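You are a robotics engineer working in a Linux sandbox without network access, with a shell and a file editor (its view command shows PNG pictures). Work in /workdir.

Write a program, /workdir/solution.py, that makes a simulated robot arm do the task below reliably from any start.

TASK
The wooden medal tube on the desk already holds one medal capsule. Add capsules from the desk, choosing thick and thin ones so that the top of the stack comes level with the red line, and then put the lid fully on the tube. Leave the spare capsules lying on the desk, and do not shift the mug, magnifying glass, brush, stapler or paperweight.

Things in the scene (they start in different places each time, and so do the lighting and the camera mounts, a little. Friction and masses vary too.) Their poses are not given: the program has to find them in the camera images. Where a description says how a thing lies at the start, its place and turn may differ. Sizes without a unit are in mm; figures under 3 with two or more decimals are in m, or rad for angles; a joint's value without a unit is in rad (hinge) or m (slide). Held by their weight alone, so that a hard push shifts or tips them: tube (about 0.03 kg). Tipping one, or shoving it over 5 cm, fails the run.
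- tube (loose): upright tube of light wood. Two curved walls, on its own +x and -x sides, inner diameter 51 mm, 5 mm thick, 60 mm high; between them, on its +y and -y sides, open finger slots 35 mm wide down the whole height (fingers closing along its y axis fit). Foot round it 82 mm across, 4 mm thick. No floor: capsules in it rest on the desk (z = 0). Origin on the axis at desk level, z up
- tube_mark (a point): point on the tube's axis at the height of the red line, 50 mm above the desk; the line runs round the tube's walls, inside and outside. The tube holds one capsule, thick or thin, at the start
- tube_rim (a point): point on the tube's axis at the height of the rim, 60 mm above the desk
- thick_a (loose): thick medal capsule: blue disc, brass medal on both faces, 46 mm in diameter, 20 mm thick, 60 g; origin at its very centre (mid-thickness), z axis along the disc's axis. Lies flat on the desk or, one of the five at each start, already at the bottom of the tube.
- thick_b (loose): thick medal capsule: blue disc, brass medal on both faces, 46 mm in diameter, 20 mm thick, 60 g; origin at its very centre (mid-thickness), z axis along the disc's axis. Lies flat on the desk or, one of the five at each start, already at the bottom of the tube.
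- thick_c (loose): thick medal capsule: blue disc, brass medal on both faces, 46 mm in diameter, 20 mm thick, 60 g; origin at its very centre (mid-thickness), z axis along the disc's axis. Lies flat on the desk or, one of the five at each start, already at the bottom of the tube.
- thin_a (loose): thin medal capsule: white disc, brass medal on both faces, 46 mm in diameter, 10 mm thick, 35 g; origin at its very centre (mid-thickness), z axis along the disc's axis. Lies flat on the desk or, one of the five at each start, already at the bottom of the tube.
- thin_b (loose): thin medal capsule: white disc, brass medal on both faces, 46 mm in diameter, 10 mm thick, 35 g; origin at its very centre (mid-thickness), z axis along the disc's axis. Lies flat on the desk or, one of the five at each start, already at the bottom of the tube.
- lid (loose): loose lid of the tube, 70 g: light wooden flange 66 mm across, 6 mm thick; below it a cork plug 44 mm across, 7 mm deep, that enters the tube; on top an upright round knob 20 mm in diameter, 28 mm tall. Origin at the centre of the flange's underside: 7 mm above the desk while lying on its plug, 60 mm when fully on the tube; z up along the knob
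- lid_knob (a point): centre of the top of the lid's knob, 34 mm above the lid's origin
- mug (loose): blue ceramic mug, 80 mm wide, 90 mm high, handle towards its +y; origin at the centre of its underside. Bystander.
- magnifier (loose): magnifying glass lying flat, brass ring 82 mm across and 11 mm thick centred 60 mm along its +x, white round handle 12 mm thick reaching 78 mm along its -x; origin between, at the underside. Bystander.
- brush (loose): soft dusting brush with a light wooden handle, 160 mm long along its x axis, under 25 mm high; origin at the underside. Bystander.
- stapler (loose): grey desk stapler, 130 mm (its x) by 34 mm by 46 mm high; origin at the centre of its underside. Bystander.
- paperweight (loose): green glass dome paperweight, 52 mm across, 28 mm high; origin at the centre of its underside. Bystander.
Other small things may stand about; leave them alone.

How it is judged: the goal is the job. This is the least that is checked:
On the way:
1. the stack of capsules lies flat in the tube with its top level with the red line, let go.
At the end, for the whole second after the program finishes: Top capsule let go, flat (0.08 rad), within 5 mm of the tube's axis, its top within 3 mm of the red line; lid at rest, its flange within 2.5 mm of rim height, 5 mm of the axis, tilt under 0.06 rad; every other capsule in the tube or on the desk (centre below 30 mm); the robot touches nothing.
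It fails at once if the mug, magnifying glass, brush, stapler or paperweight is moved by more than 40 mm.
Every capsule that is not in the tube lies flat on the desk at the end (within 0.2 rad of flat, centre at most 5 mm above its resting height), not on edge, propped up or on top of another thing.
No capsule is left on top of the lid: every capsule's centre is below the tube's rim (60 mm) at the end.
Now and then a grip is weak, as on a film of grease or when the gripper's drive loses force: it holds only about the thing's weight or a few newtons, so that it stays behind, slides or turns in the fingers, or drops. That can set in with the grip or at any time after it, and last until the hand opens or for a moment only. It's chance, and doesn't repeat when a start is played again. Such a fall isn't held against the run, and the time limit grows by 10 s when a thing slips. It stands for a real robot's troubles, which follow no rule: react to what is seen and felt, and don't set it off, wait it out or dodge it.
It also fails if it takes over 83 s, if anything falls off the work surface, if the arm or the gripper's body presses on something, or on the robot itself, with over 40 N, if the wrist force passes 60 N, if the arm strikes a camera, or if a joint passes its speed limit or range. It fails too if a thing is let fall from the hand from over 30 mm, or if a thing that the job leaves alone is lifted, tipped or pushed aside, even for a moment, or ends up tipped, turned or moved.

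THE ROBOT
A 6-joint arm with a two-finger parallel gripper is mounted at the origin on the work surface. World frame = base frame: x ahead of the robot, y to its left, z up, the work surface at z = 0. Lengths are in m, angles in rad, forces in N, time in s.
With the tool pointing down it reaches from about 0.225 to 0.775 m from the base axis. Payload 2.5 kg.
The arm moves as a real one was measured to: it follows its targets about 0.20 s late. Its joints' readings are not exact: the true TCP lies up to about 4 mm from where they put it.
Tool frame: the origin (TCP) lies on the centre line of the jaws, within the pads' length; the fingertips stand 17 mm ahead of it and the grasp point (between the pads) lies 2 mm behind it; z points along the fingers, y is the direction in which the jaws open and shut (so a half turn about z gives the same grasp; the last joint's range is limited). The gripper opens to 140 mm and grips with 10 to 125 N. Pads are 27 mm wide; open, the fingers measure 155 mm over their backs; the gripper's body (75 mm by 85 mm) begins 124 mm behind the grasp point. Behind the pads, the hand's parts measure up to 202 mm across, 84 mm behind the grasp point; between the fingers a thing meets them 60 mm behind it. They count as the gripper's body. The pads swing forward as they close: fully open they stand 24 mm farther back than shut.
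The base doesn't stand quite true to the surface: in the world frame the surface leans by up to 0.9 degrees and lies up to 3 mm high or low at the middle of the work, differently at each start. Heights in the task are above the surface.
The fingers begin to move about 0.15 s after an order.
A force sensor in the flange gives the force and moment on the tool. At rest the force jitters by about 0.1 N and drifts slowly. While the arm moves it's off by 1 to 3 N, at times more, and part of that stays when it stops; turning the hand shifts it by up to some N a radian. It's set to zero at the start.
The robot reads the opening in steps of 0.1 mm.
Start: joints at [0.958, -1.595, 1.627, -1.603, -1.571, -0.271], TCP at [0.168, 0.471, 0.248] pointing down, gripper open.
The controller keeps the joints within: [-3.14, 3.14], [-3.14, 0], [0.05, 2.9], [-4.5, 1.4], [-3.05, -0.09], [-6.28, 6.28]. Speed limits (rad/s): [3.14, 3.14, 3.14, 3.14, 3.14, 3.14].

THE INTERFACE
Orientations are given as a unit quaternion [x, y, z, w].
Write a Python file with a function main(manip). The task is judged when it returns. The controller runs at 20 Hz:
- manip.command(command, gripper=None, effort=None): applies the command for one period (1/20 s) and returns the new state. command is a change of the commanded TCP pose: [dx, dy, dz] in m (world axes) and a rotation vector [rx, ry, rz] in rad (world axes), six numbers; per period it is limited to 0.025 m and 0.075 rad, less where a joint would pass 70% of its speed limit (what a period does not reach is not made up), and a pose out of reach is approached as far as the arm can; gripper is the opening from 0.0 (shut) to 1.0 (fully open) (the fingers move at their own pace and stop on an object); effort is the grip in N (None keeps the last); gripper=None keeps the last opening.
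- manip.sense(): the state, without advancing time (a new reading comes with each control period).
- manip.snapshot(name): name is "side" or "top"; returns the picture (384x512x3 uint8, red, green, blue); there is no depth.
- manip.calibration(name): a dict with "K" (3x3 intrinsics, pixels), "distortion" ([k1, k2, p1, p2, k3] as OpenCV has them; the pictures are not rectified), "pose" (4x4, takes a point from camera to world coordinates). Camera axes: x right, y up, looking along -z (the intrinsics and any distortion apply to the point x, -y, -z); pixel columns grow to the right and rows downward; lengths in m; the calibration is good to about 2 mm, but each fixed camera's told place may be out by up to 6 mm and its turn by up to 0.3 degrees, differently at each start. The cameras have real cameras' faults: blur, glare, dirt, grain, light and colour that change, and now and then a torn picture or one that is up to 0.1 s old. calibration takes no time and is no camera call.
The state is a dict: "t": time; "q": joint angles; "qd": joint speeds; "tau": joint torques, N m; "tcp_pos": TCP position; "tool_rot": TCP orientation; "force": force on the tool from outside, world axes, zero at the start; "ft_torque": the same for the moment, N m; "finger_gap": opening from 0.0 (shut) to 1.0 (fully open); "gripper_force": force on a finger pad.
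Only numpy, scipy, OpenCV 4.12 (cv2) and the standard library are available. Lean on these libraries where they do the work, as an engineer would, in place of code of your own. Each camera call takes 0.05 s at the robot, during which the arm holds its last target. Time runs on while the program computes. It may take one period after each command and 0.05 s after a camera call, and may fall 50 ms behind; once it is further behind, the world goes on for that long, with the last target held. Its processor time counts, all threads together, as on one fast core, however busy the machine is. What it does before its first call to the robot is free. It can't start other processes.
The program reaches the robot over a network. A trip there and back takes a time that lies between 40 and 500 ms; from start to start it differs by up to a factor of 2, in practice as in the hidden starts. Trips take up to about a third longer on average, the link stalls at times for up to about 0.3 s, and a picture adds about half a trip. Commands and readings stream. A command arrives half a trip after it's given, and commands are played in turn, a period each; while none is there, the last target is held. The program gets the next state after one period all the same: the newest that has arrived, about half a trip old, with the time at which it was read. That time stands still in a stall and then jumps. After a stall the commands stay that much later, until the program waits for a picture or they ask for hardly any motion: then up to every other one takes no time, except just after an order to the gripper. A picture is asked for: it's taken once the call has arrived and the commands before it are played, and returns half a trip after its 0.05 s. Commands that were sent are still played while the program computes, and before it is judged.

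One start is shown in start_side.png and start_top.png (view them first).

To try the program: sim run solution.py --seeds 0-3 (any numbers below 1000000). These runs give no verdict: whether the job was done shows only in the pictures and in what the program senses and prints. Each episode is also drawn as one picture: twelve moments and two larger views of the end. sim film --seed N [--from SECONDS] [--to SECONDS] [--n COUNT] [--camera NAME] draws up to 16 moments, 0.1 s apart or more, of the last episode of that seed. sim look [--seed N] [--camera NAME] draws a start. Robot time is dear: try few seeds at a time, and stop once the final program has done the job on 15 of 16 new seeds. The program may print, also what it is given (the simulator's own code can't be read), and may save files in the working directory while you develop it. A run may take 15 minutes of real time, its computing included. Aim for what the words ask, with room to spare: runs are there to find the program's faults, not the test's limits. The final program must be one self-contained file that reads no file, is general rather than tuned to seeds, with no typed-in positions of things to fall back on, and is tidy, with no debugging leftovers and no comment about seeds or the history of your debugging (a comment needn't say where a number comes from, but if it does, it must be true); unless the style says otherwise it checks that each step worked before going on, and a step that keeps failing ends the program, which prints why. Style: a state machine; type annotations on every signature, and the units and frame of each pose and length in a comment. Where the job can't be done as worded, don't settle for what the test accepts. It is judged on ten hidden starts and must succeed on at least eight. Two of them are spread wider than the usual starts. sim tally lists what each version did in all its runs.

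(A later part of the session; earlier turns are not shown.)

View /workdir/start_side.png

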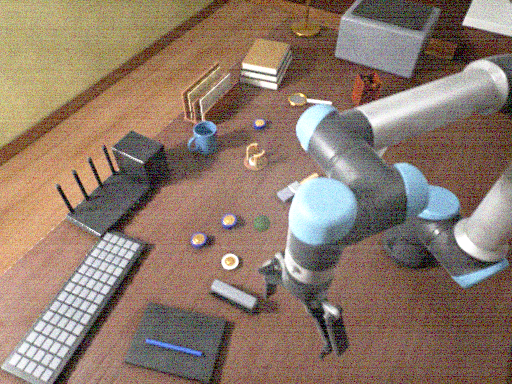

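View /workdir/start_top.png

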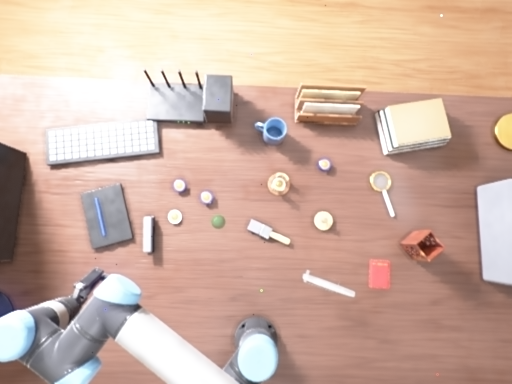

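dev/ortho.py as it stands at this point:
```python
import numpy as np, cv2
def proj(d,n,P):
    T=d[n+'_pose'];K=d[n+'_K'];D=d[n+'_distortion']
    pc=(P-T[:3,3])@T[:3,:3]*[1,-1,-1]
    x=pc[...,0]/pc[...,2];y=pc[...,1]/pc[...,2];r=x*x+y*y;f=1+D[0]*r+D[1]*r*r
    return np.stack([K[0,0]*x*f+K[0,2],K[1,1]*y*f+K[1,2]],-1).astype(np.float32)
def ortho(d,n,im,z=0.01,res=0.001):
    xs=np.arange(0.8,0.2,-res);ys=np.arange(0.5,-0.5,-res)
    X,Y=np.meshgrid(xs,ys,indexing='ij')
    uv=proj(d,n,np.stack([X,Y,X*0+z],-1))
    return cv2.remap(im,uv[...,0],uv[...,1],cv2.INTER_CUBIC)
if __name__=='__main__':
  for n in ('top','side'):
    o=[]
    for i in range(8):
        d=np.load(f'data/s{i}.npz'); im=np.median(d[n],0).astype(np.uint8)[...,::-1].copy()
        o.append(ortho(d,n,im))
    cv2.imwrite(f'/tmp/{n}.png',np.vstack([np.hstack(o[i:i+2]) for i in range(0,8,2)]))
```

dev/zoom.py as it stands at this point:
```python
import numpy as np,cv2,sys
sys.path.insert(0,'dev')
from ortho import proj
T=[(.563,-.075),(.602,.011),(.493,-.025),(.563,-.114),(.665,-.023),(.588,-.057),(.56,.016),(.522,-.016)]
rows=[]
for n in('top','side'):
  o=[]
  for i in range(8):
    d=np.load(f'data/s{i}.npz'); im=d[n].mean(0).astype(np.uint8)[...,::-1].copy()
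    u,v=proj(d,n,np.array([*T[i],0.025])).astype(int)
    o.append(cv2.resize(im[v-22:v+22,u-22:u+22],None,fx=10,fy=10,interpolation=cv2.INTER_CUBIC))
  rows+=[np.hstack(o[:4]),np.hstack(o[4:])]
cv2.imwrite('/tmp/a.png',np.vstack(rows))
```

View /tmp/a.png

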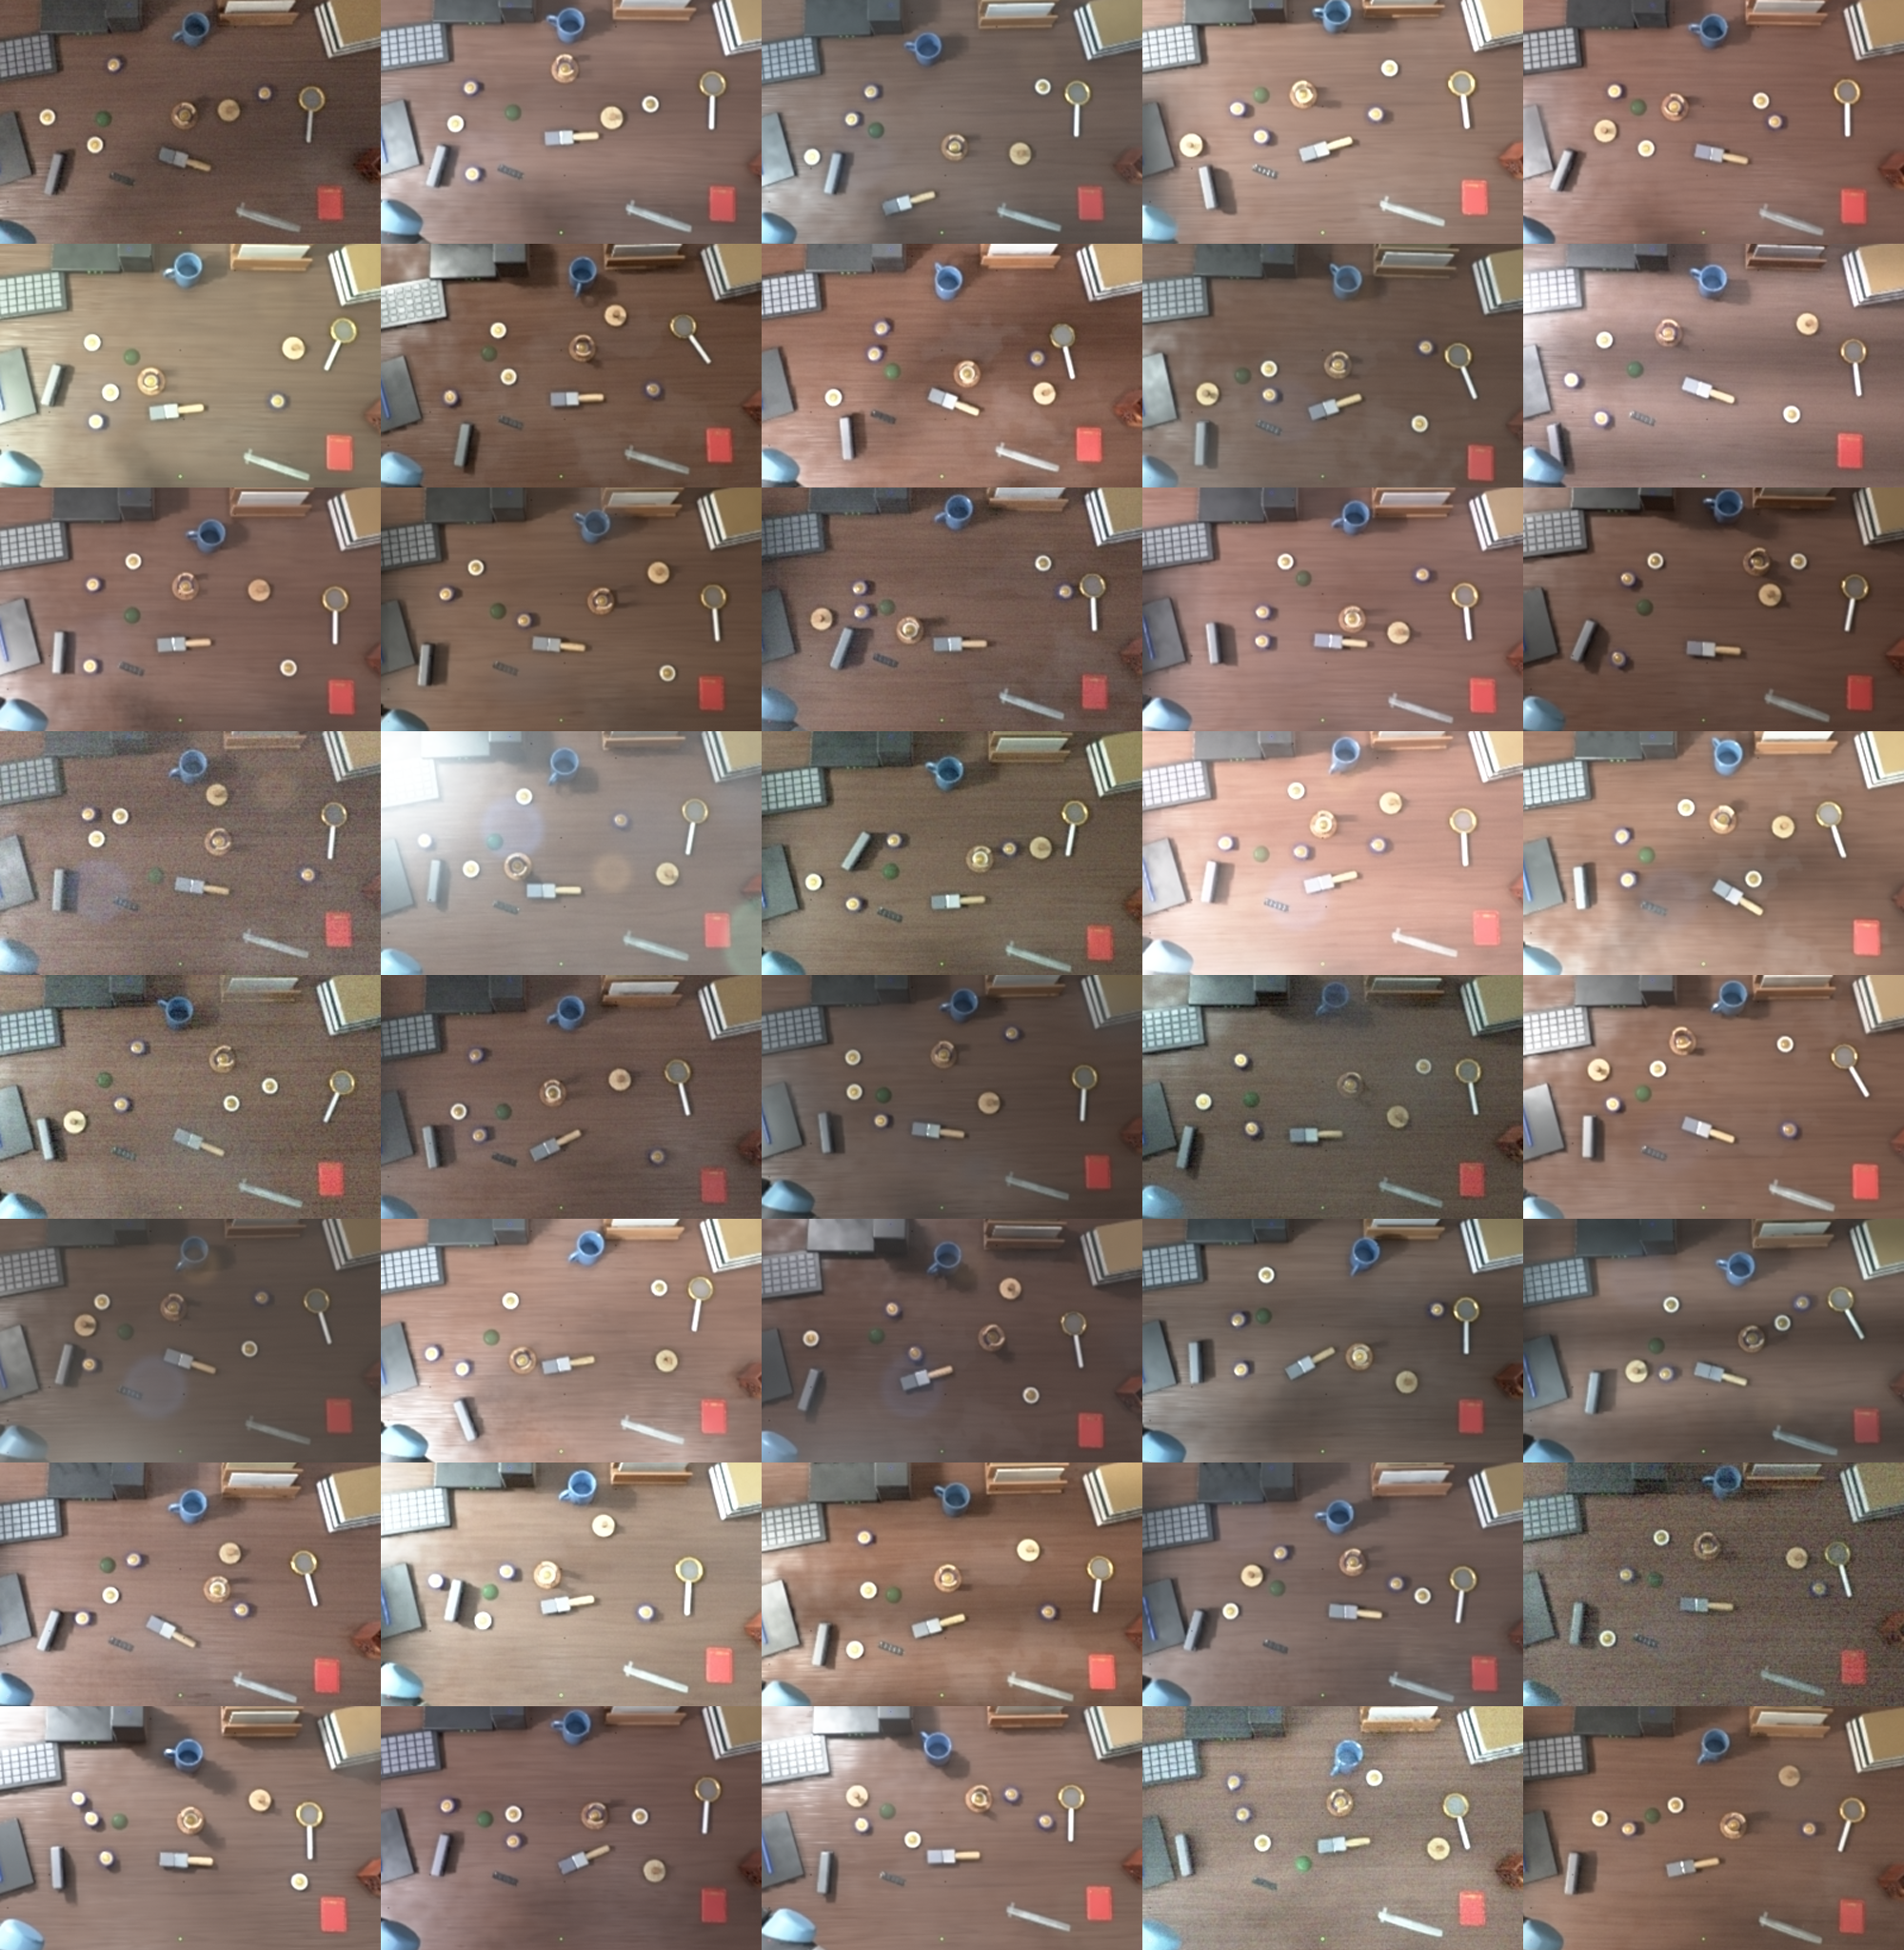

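```bash
cd /workdir; cat > dev/prof.py <<'E'
import numpy as np,cv2,sys
sys.path.insert(0,'dev')
from ortho import proj
np.set_printoptions(precision=2,suppress=True,linewidth=220)
def P(u,v,i): 
    k=1000/873.5; return (0.8-(v-525*(i//2))*k/1e3,0.5-(u-873.5*(i%2))*k/1e3)
lab={'thin':[(124,171,0),(206,188,0),(1043,136,1),(1093,359,1),(202,664,2),(165,866,2),(1055,810,3),(1576,816,3),(169,1311,4),(1029,1376,5),(122,1741,6),(1013,1989,7)],
'thick':[(286,309,0),(575,332,0),(938,226,1),(1546,276,1),(762,720,2),(651,862,2),(1111,647,3),(215,1241,4),(647,1286,4),(1200,1138,5),(210,1770,6),(562,1794,6),(1179,1703,7)],
'lid':[(610,245,0),(1482,227,1),(169,795,2),(966,768,3),(560,1165,4),(1532,1218,5),(694,1742,6),(1573,1841,7)],
'tube':[(501,207,0),(1300,174,1),(458,793,2),(1409,731,3),(457,1167,4),(1359,1234,5),(423,1785,6),(1324,1817,7)],
'mag':[(783,205,0),(1646,180,1),(1682,685,3),(797,1211,4)]}
rs=np.arange(0,52,3)*1e-3; a=np.linspace(0,6.28,40)
for k in lab:
    A=[]
    for u,v,i in lab[k]:
        d=np.load(f'data/s{i}.npz'); im=d['top'].mean(0).astype(np.float32); x,y=P(u,v,i)
        def ring(rs):
            uv=proj(d,'top',np.stack([x+rs[:,None]*np.cos(a),y+rs[:,None]*np.sin(a),0*rs[:,None]*a+.01],-1)); return cv2.remap(im,uv[...,0],uv[...,1],1)
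        bg=np.median(ring(np.array([.06,.07,.08])).reshape(-1,3),0)
        D=ring(rs).mean(1)-bg
        f=np.stack([D.mean(1),(D[:,0]+D[:,1])/2-D[:,2],D[:,0]-D[:,1]])
        A.append(f/np.sqrt((f**2).mean()*3)*50)
    print(k); print(rs*1e3); print(np.mean(A,0).round()); print(np.std(A,0).round())
E
python3 dev/prof.py
```

```text
thin
[ 0.  3.  6.  9. 12. 15. 18. 21. 24. 27. 30. 33. 36. 39. 42. 45. 48. 51.]
[[ 59.  58.  54.  53.  62.  75.  85.  85.  57.  11. -10.  -9.  -6.  -3.  -2.  -2.  -1.  -2.]
 [ 30.  29.  25.  19.  12.   5.  -3.  -7.  -7.  -6.  -5.  -4.  -2.  -1.  -1.  -0.  -0.  -0.]
 [ -5.  -5.  -6.  -7.  -8. -10. -12. -12. -10.  -8.  -6.  -4.  -2.  -1.  -0.  -0.  -0.  -0.]]
[[9. 8. 8. 8. 7. 2. 9. 9. 5. 4. 4. 4. 3. 3. 4. 4. 4. 4.]
 [6. 6. 5. 5. 4. 4. 4. 3. 3. 2. 1. 1. 1. 1. 1. 1. 1. 1.]
 [4. 4. 4. 4. 3. 3. 4. 4. 2. 2. 1. 1. 1. 1. 1. 1. 1. 1.]]
thick
[ 0.  3.  6.  9. 12. 15. 18. 21. 24. 27. 30. 33. 36. 39. 42. 45. 48. 51.]
[[ 73.  72.  69.  69.  75.  74.  50.  17.  -9. -19. -19. -16. -14. -12.  -9.  -6.  -4.  -3.]
 [ 45.  43.  36.  26.  13.  -1. -13. -20. -23. -22. -18. -13.  -8.  -5.  -3.  -2.  -1.  -1.]
 [  0.  -0.  -1.  -3.  -4.  -7.  -8.  -9.  -9.  -8.  -6.  -5.  -4.  -2.  -2.  -1.  -1.  -1.]]
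[[6. 5. 3. 2. 2. 3. 5. 6. 6. 6. 5. 4. 4. 3. 3. 2. 3. 3.]
 [7. 6. 6. 5. 5. 5. 6. 6. 6. 5. 4. 3. 2. 1. 1. 1. 1. 1.]
 [7. 7. 6. 6. 5. 4. 4. 3. 3. 2. 2. 1. 1. 1. 1. 1. 1. 1.]]
lid
[ 0.  3.  6.  9. 12. 15. 18. 21. 24. 27. 30. 33. 36. 39. 42. 45. 48. 51.]
[[ 27.  27.  31.  42.  53.  62.  68.  72.  75.  77.  71.  43.   4. -14. -15. -11.  -7.  -5.]
 [ 20.  20.  20.  19.  19.  18.  17.  16.  15.  13.  11.   9.   6.   4.   2.   1.  -0.  -0.]
 [  5.   4.   3.   2.   1.  -1.  -2.  -3.  -3.  -3.  -3.  -3.  -2.  -2.  -1.  -1.  -1.  -1.]]
[[17. 15. 13.  8.  5.  3.  3.  2.  2.  2.  4.  5.  2.  4.  3.  3.  2.  2.]
 [ 6.  6.  6.  7.  7.  8.  9.  9.  8.  8.  7.  5.  3.  2.  1.  1.  1.  1.]
 [ 5.  5.  5.  5.  6.  6.  6.  6.  6.  6.  5.  3.  2.  2.  1.  1.  1.  1.]]
tube
[ 0.  3.  6.  9. 12. 15. 18. 21. 24. 27. 30. 33. 36. 39. 42. 45. 48. 51.]
[[ 48.  48.  43.  40.  47.  57.  55.  43.  31.  30.  33.  36.  40.  35.  14.  -5. -12. -11.]
 [ 50.  48.  44.  37.  29.  21.  15.  11.  10.  12.  14.  16.  16.  15.  12.   8.   5.   3.]
 [  4.   4.   3.   2.   1.  -1.  -1.   0.   2.   4.   6.   7.   7.   6.   5.   3.   2.   0.]]
[[27. 26. 24. 19. 14. 15. 23. 29. 24. 17. 13. 10.  9.  8.  6.  5.  2.  1.]
 [10. 10. 10.  9.  8.  7.  7.  8.  8.  9.  9.  9.  8.  7.  5.  4.  3.  2.]
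 [ 8.  8.  8.  8.  8.  8.  8.  8.  8.  8.  8.  8.  7.  6.  4.  3.  2.  1.]]
mag
[ 0.  3.  6.  9. 12. 15. 18. 21. 24. 27. 30. 33. 36. 39. 42. 45. 48. 51.]
[[ 49.  49.  49.  48.  46.  44.  42.  39.  34.  32.  44.  68.  73.  44.   7. -10.  -8.  -4.]
 [-23. -23. -23. -23. -22. -20. -17. -11.  -3.   5.  13.  19.  21.  20.  17.  11.   6.   3.]
 [-25. -26. -26. -26. -26. -25. -24. -22. -20. -16. -13. -10.  -7.  -5.  -3.  -3.  -2.  -2.]]
[[2. 2. 2. 2. 2. 2. 3. 3. 4. 4. 4. 4. 4. 3. 2. 3. 3. 2.]
 [3. 3. 3. 3. 3. 3. 3. 3. 3. 4. 4. 4. 3. 3. 3. 2. 1. 1.]
 [3. 3. 3. 3. 3. 3. 3. 3. 3. 3. 3. 3. 3. 3. 2. 2. 1. 1.]]
```

```bash
cd /workdir; cat > dev/vision_part.py <<'E'
"""Fill the medal tube to its red line and put its lid on.

The cameras place things only to about a centimetre, and a capsule has 2.5 mm
of play in the tube. So the hand finds heights by touch, and it centres each
round thing under itself with two light squeezes at right angles, the tube
included (which moves it by a few millimetres).

Units are m, rad, N and s unless a comment says otherwise. Positions are in the
robot's base frame; "seen" positions are in that frame as the top camera has it,
with the camera's error. A "height" is above the desk, a "z" is in the base
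frame. The tool always points down, and its "yaw" is the direction in which the
jaws move, from the base's x axis.
"""
from __future__ import annotations

from dataclasses import dataclass, field
from enum import Enum, auto
from itertools import combinations
from typing import Any, Callable

import cv2
import numpy as np
from scipy import ndimage, optimize
from scipy.spatial.transform import Rotation

Array = np.ndarray
cv2.setNumThreads(1)


# ---------------------------------------------------------------- the things

@dataclass(frozen=True)
class Kind:
    """A round thing standing on the desk. Lengths in m, heights above the desk."""
    name: str
    radius: float       # of its outline from above
    face: float         # height of the face that gives that outline
    width: float        # between the pads when it is gripped
    ledge: float        # height of what lies under the fingertips beside the grip


THICK = Kind("thick capsule", 0.023, 0.020, 0.046, 0.0)
THIN = Kind("thin capsule", 0.023, 0.010, 0.046, 0.0)
LID = Kind("lid", 0.033, 0.013, 0.020, 0.013)
TUBE = Kind("tube", 0.041, 0.010, 0.061, 0.004)
MAGNIFIER = Kind("magnifier", 0.041, 0.011, 0.082, 0.0)
CAPSULE_SET = {THICK: 3, THIN: 2}

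MARK, RIM = 0.050, 0.060                # m, heights of the red line and the rim
BORE, WALL, HALF_SLOT = 0.0255, 0.0305, 0.0175  # m, from the tube's axis
PLUG = 0.007                            # m, depth of the lid's plug
MEDAL = 0.016                           # m, radius of the medal in a capsule


@dataclass
class Sighting:
    """A thing found in the top picture."""
    kind: Kind
    xy: Array           # m, seen position of its axis
    score: float        # correlation with its template, at most 1


# -------------------------------------------------------------------- vision

CELL = 0.0025                           # m, pixel size of the desk map
MAP_CORNER = np.array([0.15, -0.60])    # m, seen x (row 0) and y (column 0)
MAP_SHAPE = (280, 480)
MAP_HEIGHT = 0.012                      # m, plane on which the map is drawn

# Look from above as rings: radii in mm, then lightness, yellowness and redness
# relative to the desk. Only the proportions matter.
RINGS = {
    THIN: ([0, 9, 15, 20, 23, 28, 33], [59, 53, 75, 88, 70, -3, -9],
           [30, 19, 5, -6, -7, -6, -4], [-5, -7, -10, -12, -11, -7, -4]),
    THICK: ([0, 9, 15, 18, 21, 26, 34], [73, 69, 74, 50, 17, -18, -15],
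            [45, 26, -1, -13, -20, -23, -11], [0, -3, -7, -8, -9, -8, -5]),
    LID: ([0, 6, 15, 29, 33, 37, 44], [35, 38, 62, 76, 43, -5, -12],
          [20, 20, 18, 12, 9, 5, 1], [5, 3, -1, -3, -3, -2, -1]),
    TUBE: ([0, 9, 16, 25, 38, 44, 51], [48, 42, 55, 32, 40, 0, -11],
           [50, 37, 19, 11, 16, 9, 3], [4, 2, -1, 3, 7, 4, 0]),
    MAGNIFIER: ([0, 18, 27, 35, 39, 44, 51], [49, 42, 32, 75, 44, -7, -4],
                [-23, -17, 5, 21, 20, 13, 3], [-25, -24, -16, -8, -5, -3, -2]),
}
OPPONENTS = np.array([[1 / 3, 1 / 3, 1 / 3], [0.5, 0.5, -1.0], [1.0, -1.0, 0.0]])
MIN_SCORE = {THIN: 0.75, THICK: 0.70, LID: 0.70, TUBE: 0.50, MAGNIFIER: 0.60}


class Camera:
    """A fixed camera, in OpenCV's conventions."""

    def __init__(self, calibration: dict[str, Any]) -> None:
        pose = np.asarray(calibration["pose"], float)
        self.matrix = np.asarray(calibration["K"], float)
        self.distortion = np.asarray(calibration["distortion"], float)
        self.centre = pose[:3, 3]                           # m, base frame
        self.rotation = (pose[:3, :3] * [1, -1, -1]).T      # base to camera

    def project(self, points: Array) -> Array:
        """Pixels (column, row) of base-frame points (m)."""
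        local = (points.reshape(-1, 3) - self.centre) @ self.rotation.T
        pixels, _ = cv2.projectPoints(local, np.zeros(3), np.zeros(3),
                                      self.matrix, self.distortion)
        return pixels.reshape(*points.shape[:-1], 2)

    def desk_map(self, picture: Array) -> Array:
        """The picture laid flat on the desk: rows along x, columns along y."""
        corner = np.append(MAP_CORNER, MAP_HEIGHT) - self.centre
        cell_to_ray = self.rotation @ np.column_stack([[0, CELL, 0], [CELL, 0, 0], corner])
        maps = cv2.initUndistortRectifyMap(self.matrix, self.distortion, np.linalg.inv(cell_to_ray),
                                           np.eye(3), MAP_SHAPE[::-1], cv2.CV_32FC1)
        return cv2.remap(picture, *maps, cv2.INTER_CUBIC, borderMode=cv2.BORDER_REPLICATE)

    def along_ray(self, xy: Array, height: float, new_height: float) -> Array:
        """Where the line of sight through (xy, height) is at new_height (all m)."""
        share = (self.centre[2] - new_height) / (self.centre[2] - height)
        return self.centre[:2] + (xy - self.centre[:2]) * share


def ring_correlation(features: Array, kind: Kind) -> Array:
    """Normalised correlation of the desk map's features with a kind's rings."""
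    radii, *profiles = RINGS[kind]
    reach = int(radii[-1] * 1e-3 / CELL)
    radius = np.hypot(*np.mgrid[-reach:reach + 1, -reach:reach + 1]) * CELL * 1e3
    window = (radius <= radii[-1]).astype(np.float32)
    window /= window.sum()
    variance = cv2.filter2D((features ** 2).sum(axis=2), -1, window)
    product, energy = 0.0, 0.0
    for channel, profile in zip(cv2.split(features), profiles):
        template = np.interp(radius, radii, profile)
        template -= (template * window).sum()
        product += cv2.filter2D(channel, -1, (template * window).astype(np.float32))
        variance -= cv2.filter2D(channel, -1, window) ** 2
        energy += (template ** 2 * window).sum()
    blank = 25.0    # grey levels squared: keeps faint stains from scoring high
    return product / np.sqrt(energy * (np.maximum(variance, 0.0) + blank))


def find_things(camera: Camera, desk: Array) -> list[Sighting]:
    """The round things in a desk map, best match first, none overlapping."""
    features = cv2.transform(cv2.GaussianBlur(desk, (0, 0), 0.7), OPPONENTS)
    found = []
    for kind in RINGS:
        score = ring_correlation(features, kind)
        peaks = (score >= cv2.dilate(score, np.ones((9, 9)))) & (score > MIN_SCORE[kind])
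        for row, column in np.argwhere(peaks[2:-2, 2:-2]) + 2:
            patch = score[row - 2:row + 3, column - 2:column + 3]
            crown = np.maximum(patch - np.median(patch), 1e-9)
            cell = np.add(ndimage.center_of_mass(crown), [row - 2, column - 2])
            xy = camera.along_ray(MAP_CORNER + cell * CELL, MAP_HEIGHT, kind.face)
            found.append(Sighting(kind, xy, float(score[row, column])))
    things: list[Sighting] = []
    for new in sorted(found, key=lambda s: -s.score):
        if all(np.linalg.norm(new.xy - old.xy) > 0.7 * (new.kind.radius + old.kind.radius)
               for old in things):
            things.append(new)
    return things


def clutter_mask(desk: Array) -> Array:
    """Cells of a desk map that are neither bare desk nor a shadow on it."""
    small = cv2.resize(desk, None, fx=0.25, fy=0.25, interpolation=cv2.INTER_AREA)
    small = cv2.medianBlur(np.clip(small, 0, 255).astype(np.uint8), 17)
    bare = cv2.resize(small.astype(np.float32), MAP_SHAPE[::-1]) + 1.0
    smooth = cv2.GaussianBlur(desk, (0, 0), 1.0)
    gain = (smooth * bare).sum(axis=2) / (bare ** 2).sum(axis=2)
    tint = np.linalg.norm(smooth - gain[..., None] * bare, axis=2)
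    mask = (tint > max(9.0, 3.5 * np.median(tint))) | (gain > 1.25)
    return cv2.morphologyEx(mask.astype(np.uint8), cv2.MORPH_OPEN, np.ones((3, 3))) > 0


class TubeFit:
    """Fits a drawing of the tube to one picture, each face in whatever colour suits it."""

    HALF, FINE, FACETS = 24, 4, 6       # crop half-size in pixels, oversampling, per wall

    def __init__(self, camera: Camera, picture: Array, xy: Array, stack: float) -> None:
        """xy: rough seen position of the tube; stack: height of its contents (m)."""
        self.camera, self.stack = camera, stack
        size = 2 * self.HALF
        self.corner = np.round(camera.project(np.append(xy, RIM / 2))) - self.HALF
        crop = cv2.getRectSubPix(picture, (size, size), tuple(self.corner + (size - 1) / 2))
        border = np.concatenate([crop[0], crop[-1], crop[:, 0], crop[:, -1]])
        shadowless = np.maximum(crop, np.median(border, axis=0))
        self.colours = shadowless.reshape(-1, 3)
        rows, columns = np.indices((size * self.FINE,) * 2) // self.FINE
        self.pixel_of = (rows * size + columns).ravel()

    def faces(self, pose: Array) -> list[tuple[int, Array]]:
        """(label, base-frame polygon) for the tube at pose = x, y (m), yaw, far ones first."""
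        def arc(radius: float, angles: Array, height: float) -> Array:
            return np.column_stack([pose[0] + radius * np.cos(angles),
                                    pose[1] + radius * np.sin(angles), np.full(len(angles), height)])

        circle = np.linspace(0, 2 * np.pi, 24, endpoint=False)
        spread = np.linspace(-1, 1, self.FACETS + 1)
        towards = self.camera.centre[:2] - pose[:2]
        far, near, tops = [], [], []
        for side, middle in enumerate((pose[2], pose[2] + np.pi)):
            inner, outer = (arc(r, middle + spread * np.arccos(HALF_SLOT / r), RIM) for r in (BORE, WALL))
            outline = np.vstack([outer, inner[::-1]])
            tops.append((5, outline))
            for k, (a, b) in enumerate(zip(outline, np.roll(outline, -1, axis=0))):
                if (b[1] - a[1]) * towards[0] - (b[0] - a[0]) * towards[1] > 0:
                    quad = np.array([a, b, [*b[:2], TUBE.ledge], [*a[:2], TUBE.ledge]])
                    in_front = ((a[:2] + b[:2]) / 2 - pose[:2]) @ towards > 0
                    (near if in_front else far).append((6 + 2 * side + int(k > self.FACETS), quad))
        contents = [(2, arc(THICK.radius, circle, h)) for h in np.arange(TUBE.ledge, self.stack, 0.005)]
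        contents += [(3, arc(THICK.radius, circle, self.stack)), (4, arc(MEDAL, circle, self.stack))]
        return [(1, arc(TUBE.radius, circle, TUBE.ledge))] + far + contents + near + tops

    def misfit(self, pose: Array) -> float:
        """Log of the squared colour error left by the tube at pose = x, y (m), yaw."""
        labels, polygons = zip(*self.faces(pose))
        pixels = self.camera.project(np.vstack(polygons)) - self.corner
        points = np.round(((pixels + 0.5) * self.FINE - 0.5) * 16).astype(np.int32)
        size, count = 2 * self.HALF, 10
        drawing = np.zeros((size * self.FINE,) * 2, np.uint8)
        for label, polygon in zip(labels, np.split(points, np.cumsum([len(p) for p in polygons]))):
            cv2.fillPoly(drawing, [polygon], label, shift=4)
        cover = np.bincount(self.pixel_of * count + drawing.ravel(), minlength=size * size * count)
        cover = cv2.GaussianBlur(cover.reshape(size, size, count).astype(np.float32), (5, 5), 0.7)
        basis = cover.reshape(-1, count).astype(float)
        paint = np.linalg.solve(basis.T @ basis + np.eye(count), basis.T @ self.colours)
        return float(np.log(((basis @ paint - self.colours) ** 2).sum()))

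    def refine(self, pose: Array, step: float) -> Array:
        """The best pose near pose = x, y (m), yaw; step: expected error of x and y (m)."""
        scale = np.array([step, step, 0.15])
        simplex = np.vstack([np.zeros(3), np.eye(3)])
        best = optimize.minimize(lambda u: self.misfit(pose + u * scale), simplex[0], method="Nelder-Mead",
                                 options={"initial_simplex": simplex, "xatol": 0.05, "fatol": 1.0, "maxfev": 70})
        return pose + best.x * scale
E
cat > dev/tdet.py <<'E'
import sys,time,glob; sys.path.insert(0,'dev')
from vision_part import *
import vision_part as V
def cam(d,n): return Camera({k:d[n+'_'+k] for k in('K','distortion','pose')})
items=[(f's{i}',cam(np.load(f'data/s{i}.npz'),'top'),np.median(np.load(f'data/s{i}.npz')['top'],0).astype(np.float32)) for i in range(8)]
c0=items[0][1]
items+=[(f[-7:-4],c0,cv2.imread(f)[...,::-1].astype(np.float32)) for f in sorted(glob.glob('data/look/t*.png'))]
items.append(('st',c0,cv2.imread('start_top.png')[...,::-1].astype(np.float32)))
for k in MIN_SCORE: MIN_SCORE[k]=0.5
o=[]
for n,c,im in items:
    t=time.process_time(); d=c.desk_map(im); th=find_things(c,d); m=clutter_mask(d); t=time.process_time()-t
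    print(n,'%.2f'%t,' | '.join(k.name[:5]+' '+' '.join('%.2f'%s.score for s in th if s.kind is k) for k in RINGS))
    v=np.clip(d,0,255).astype(np.uint8)[...,::-1].copy(); e=m^(cv2.erode(m.astype(np.uint8),np.ones((3,3)))>0); v[e]=(0,255,0)
    o.append(v[::-1,::-1][20:250,40:440])
cv2.imwrite('/tmp/a.png',np.vstack([np.hstack(o[i:i+5]) for i in range(4,49,5)]))
E
python3 dev/tdet.py
```

View /tmp/a.png

```text
s0 1.71 thin  0.98 0.96 0.64 0.52 0.51 | thick 0.96 0.95 0.56 0.55 0.53 0.53 0.53 0.51 0.51 0.50 | lid 0.94 | tube  | magni 0.77
s1 1.52 thin  0.97 0.97 0.51 | thick 0.94 0.93 0.61 0.55 0.53 | lid 0.94 0.52 0.51 | tube 0.51 | magni 0.75
s2 1.54 thin  0.96 0.96 0.54 0.52 0.50 | thick 0.95 0.94 0.53 0.51 0.51 | lid 0.85 0.59 0.51 | tube 0.65 0.53 | magni 0.75
s3 1.52 thin  0.97 0.94 0.53 0.53 0.52 0.52 | thick 0.93 0.91 0.69 0.58 0.54 0.52 0.51 0.50 | lid 0.82 0.50 | tube  | magni 0.69
s4 1.50 thin  0.96 0.54 0.54 0.51 | thick 0.93 0.92 0.90 0.66 0.57 0.52 0.52 | lid 0.92 | tube  | magni 0.67
s5 1.48 thin  0.97 0.97 | thick 0.95 0.94 0.70 0.63 0.52 | lid 0.95 | tube 0.64 | magni 0.72
s6 1.49 thin  0.93 0.92 0.56 0.51 0.50 | thick 0.93 0.87 0.66 0.55 0.51 | lid 0.96 | tube 0.60 | magni 0.72
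s7 1.47 thin  0.96 0.55 0.51 | thick 0.95 0.93 0.93 0.55 0.50 0.50 | lid 0.96 | tube 0.73 | magni 0.70
100 1.46 thin  0.96 0.95 0.53 0.52 0.52 0.51 | thick 0.95 0.93 0.66 0.64 0.51 | lid 0.92 | tube  | magni 0.84
101 1.47 thin  0.95 0.95 0.52 0.51 0.51 | thick 0.94 0.92 0.63 0.61 0.53 0.53 0.51 | lid 0.96 0.52 | tube 0.60 0.59 | magni 0.71
102 1.50 thin  0.95 0.93 0.54 0.51 0.51 0.50 | thick 0.95 0.94 0.70 0.53 0.51 | lid 0.93 | tube 0.63 0.53 | magni 0.69
103 1.49 thin  0.97 0.52 0.51 0.50 | thick 0.96 0.90 0.90 0.62 0.54 0.54 0.51 0.50 0.50 | lid 0.91 0.53 | tube 0.71 0.54 | magni 0.78
104 1.51 thin  0.97 0.96 0.53 0.53 0.50 0.50 | thick 0.95 0.95 0.56 0.54 | lid 0.92 | tube 0.65 | magni 0.72
105 1.49 thin  0.96 0.95 0.52 0.51 | thick 0.96 0.93 0.63 0.55 0.54 0.51 0.50 | lid 0.95 | tube 0.70 0.56 | magni 0.77
106 1.49 thin  0.97 0.96 0.61 0.54 | thick 0.94 0.93 0.66 0.64 0.62 0.52 | lid 0.93 0.64 0.53 | tube 0.52 | magni 0.60
107 1.49 thin  0.96 0.53 0.53 0.51 0.50 | thick 0.96 0.94 0.94 0.66 0.52 0.51 | lid 0.96 0.62 | tube 0.81 | magni 0.62
108 1.50 thin  0.96 0.96 0.51 0.51 0.51 | thick 0.97 0.95 0.77 0.65 0.53 | lid 0.92 0.55 0.50 | tube 0.52 0.51 | magni 0.68
109 1.49 thin  0.97 0.96 0.62 | thick 0.91 0.90 0.72 0.53 0.53 0.53 0.51 | lid 0.93 0.55 | tube 0.61 | magni 0.63
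110 1.48 thin  0.97 0.96 0.54 0.53 0.52 0.51 0.50 | thick 0.95 0.94 0.67 0.57 0.53 0.52 0.50 | lid 0.93 | tube 0.54 | magni 0.70
111 1.47 thin  0.94 0.93 0.62 0.58 0.51 0.50 0.50 | thick 0.92 0.90 0.57 0.53 0.52 0.51 0.50 | lid 0.94 | tube  | magni 0.62
112 1.49 thin  0.93 0.55 0.52 | thick 0.94 0.89 0.88 0.60 0.53 0.51 0.51 0.50 | lid 0.90 0.55 | tube 0.66 | magni 0.62
113 1.50 thin  0.95 0.53 0.50 0.50 0.50 | thick 0.93 0.90 0.90 0.55 0.51 0.50 | lid 0.92 0.60 | tube 0.79 | magni 0.70
114 1.48 thin  0.94 0.90 0.51 0.50 | thick 0.89 0.85 0.67 0.60 0.52 0.52 0.51 | lid 0.92 0.54 0.54 | tube  | magni 0.59
115 1.49 thin  0.98 0.97 0.53 0.51 | thick 0.95 0.95 0.55 0.51 0.51 | lid 0.91 | tube 0.67 0.62 0.53 | magni 0.63
116 1.48 thin  0.96 0.93 | thick 0.90 0.83 0.61 0.57 0.51 0.50 | lid 0.92 | tube  | magni 0.65
117 1.50 thin  0.95 0.52 0.51 0.51 0.51 0.50 | thick 0.95 0.94 0.94 0.70 0.51 | lid 0.94 | tube 0.80 0.50 | magni 0.70
118 1.52 thin  0.85 0.53 0.50 | thick 0.91 0.81 0.76 0.50 | lid 0.87 | tube 0.64 0.50 0.50 | magni 0.77
119 1.50 thin  0.95 0.95 0.59 0.55 0.51 | thick 0.94 0.91 0.65 0.59 0.57 0.53 0.51 | lid 0.96 | tube  | magni 0.75
120 1.50 thin  0.95 0.93 0.55 0.53 0.52 | thick 0.92 0.89 0.65 0.59 0.54 0.53 0.52 | lid 0.94 | tube 0.63 | magni 0.71
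121 1.49 thin  0.93 0.54 0.52 | thick 0.91 0.88 0.85 0.52 0.51 | lid 0.93 | tube 0.68 | magni 0.64
122 1.49 thin  0.94 0.94 0.51 0.50 | thick 0.94 0.91 0.68 0.66 0.50 | lid 0.92 0.60 | tube  | magni 0.65
123 1.48 thin  0.94 0.92 0.52 0.52 | thick 0.95 0.95 0.75 0.67 0.53 | lid 0.90 0.52 | tube 0.62 | magni 0.69
124 1.48 thin  0.97 0.95 0.57 0.51 | thick 0.95 0.91 0.66 0.63 0.62 0.54 0.53 0.51 0.50 | lid 0.89 0.57 0.57 0.53 | tube  | magni 0.65
125 1.47 thin  0.94 0.93 0.52 0.50 | thick 0.94 0.91 0.67 0.65 0.54 | lid 0.87 0.61 | tube  | magni 0.58
126 1.48 thin  0.96 0.95 0.54 0.52 0.50 | thick 0.87 0.87 0.68 0.64 0.52 | lid 0.95 | tube 0.60 | magni 0.71
127 1.47 thin  0.96 0.93 0.52 | thick 0.95 0.90 0.69 0.54 0.53 0.53 0.52 0.52 0.52 0.51 | lid 0.92 0.50 | tube  | magni 0.58
128 1.47 thin  0.96 0.54 0.51 | thick 0.95 0.93 0.90 0.66 0.52 | lid 0.93 | tube 0.84 0.50 | magni 0.73
129 1.46 thin  0.92 0.91 0.52 | thick 0.90 0.89 0.53 0.50 | lid 0.88 | tube 0.53 | magni 0.64
130 1.46 thin  0.95 0.55 0.52 | thick 0.93 0.92 0.91 0.70 0.51 | lid 0.91 0.55 0.53 | tube 0.77 0.52 | magni 0.70
131 1.44 thin  0.90 0.60 0.51 0.50 | thick 0.94 0.88 0.75 0.53 0.52 0.52 0.51 0.50 | lid 0.90 | tube 0.77 0.58 0.54 | magni 0.83
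132 1.52 thin  0.96 0.95 0.57 0.53 | thick 0.95 0.94 0.73 0.63 0.56 0.55 0.52 | lid 0.94 0.54 | tube  | magni 0.70
133 1.48 thin  0.95 0.95 0.54 | thick 0.95 0.91 0.69 0.57 0.53 0.53 0.51 | lid 0.94 0.53 | tube  | magni 0.73
134 1.48 thin  0.95 0.94 0.52 0.51 | thick 0.91 0.90 0.59 0.54 0.54 0.52 0.50 | lid 0.92 0.50 | tube  | magni 0.58
135 1.48 thin  0.97 0.56 0.51 0.51 | thick 0.94 0.92 0.88 0.56 0.54 0.53 | lid 0.94 | tube 0.66 | magni 0.76
136 1.48 thin  0.95 0.95 0.53 0.51 | thick 0.94 0.93 0.69 0.51 | lid 0.93 | tube 0.58 | magni 0.66
137 1.51 thin  0.97 0.57 | thick 0.94 0.93 0.92 0.62 0.57 0.53 | lid 0.86 0.52 | tube 0.61 0.59 0.50 | magni 0.71
138 1.49 thin  0.97 0.97 0.52 0.51 0.51 | thick 0.95 0.92 0.69 0.61 0.57 0.54 0.52 0.52 | lid 0.96 | tube  | magni 0.80
139 1.47 thin  0.95 0.95 0.56 0.54 0.53 0.51 | thick 0.93 0.91 0.65 0.53 0.52 0.51 0.50 | lid 0.90 | tube  | magni 0.69
st 1.48 thin  0.82 0.53 0.51 | thick 0.84 0.78 0.74 | lid 0.85 0.52 | tube 0.66 | magni 0.75
```

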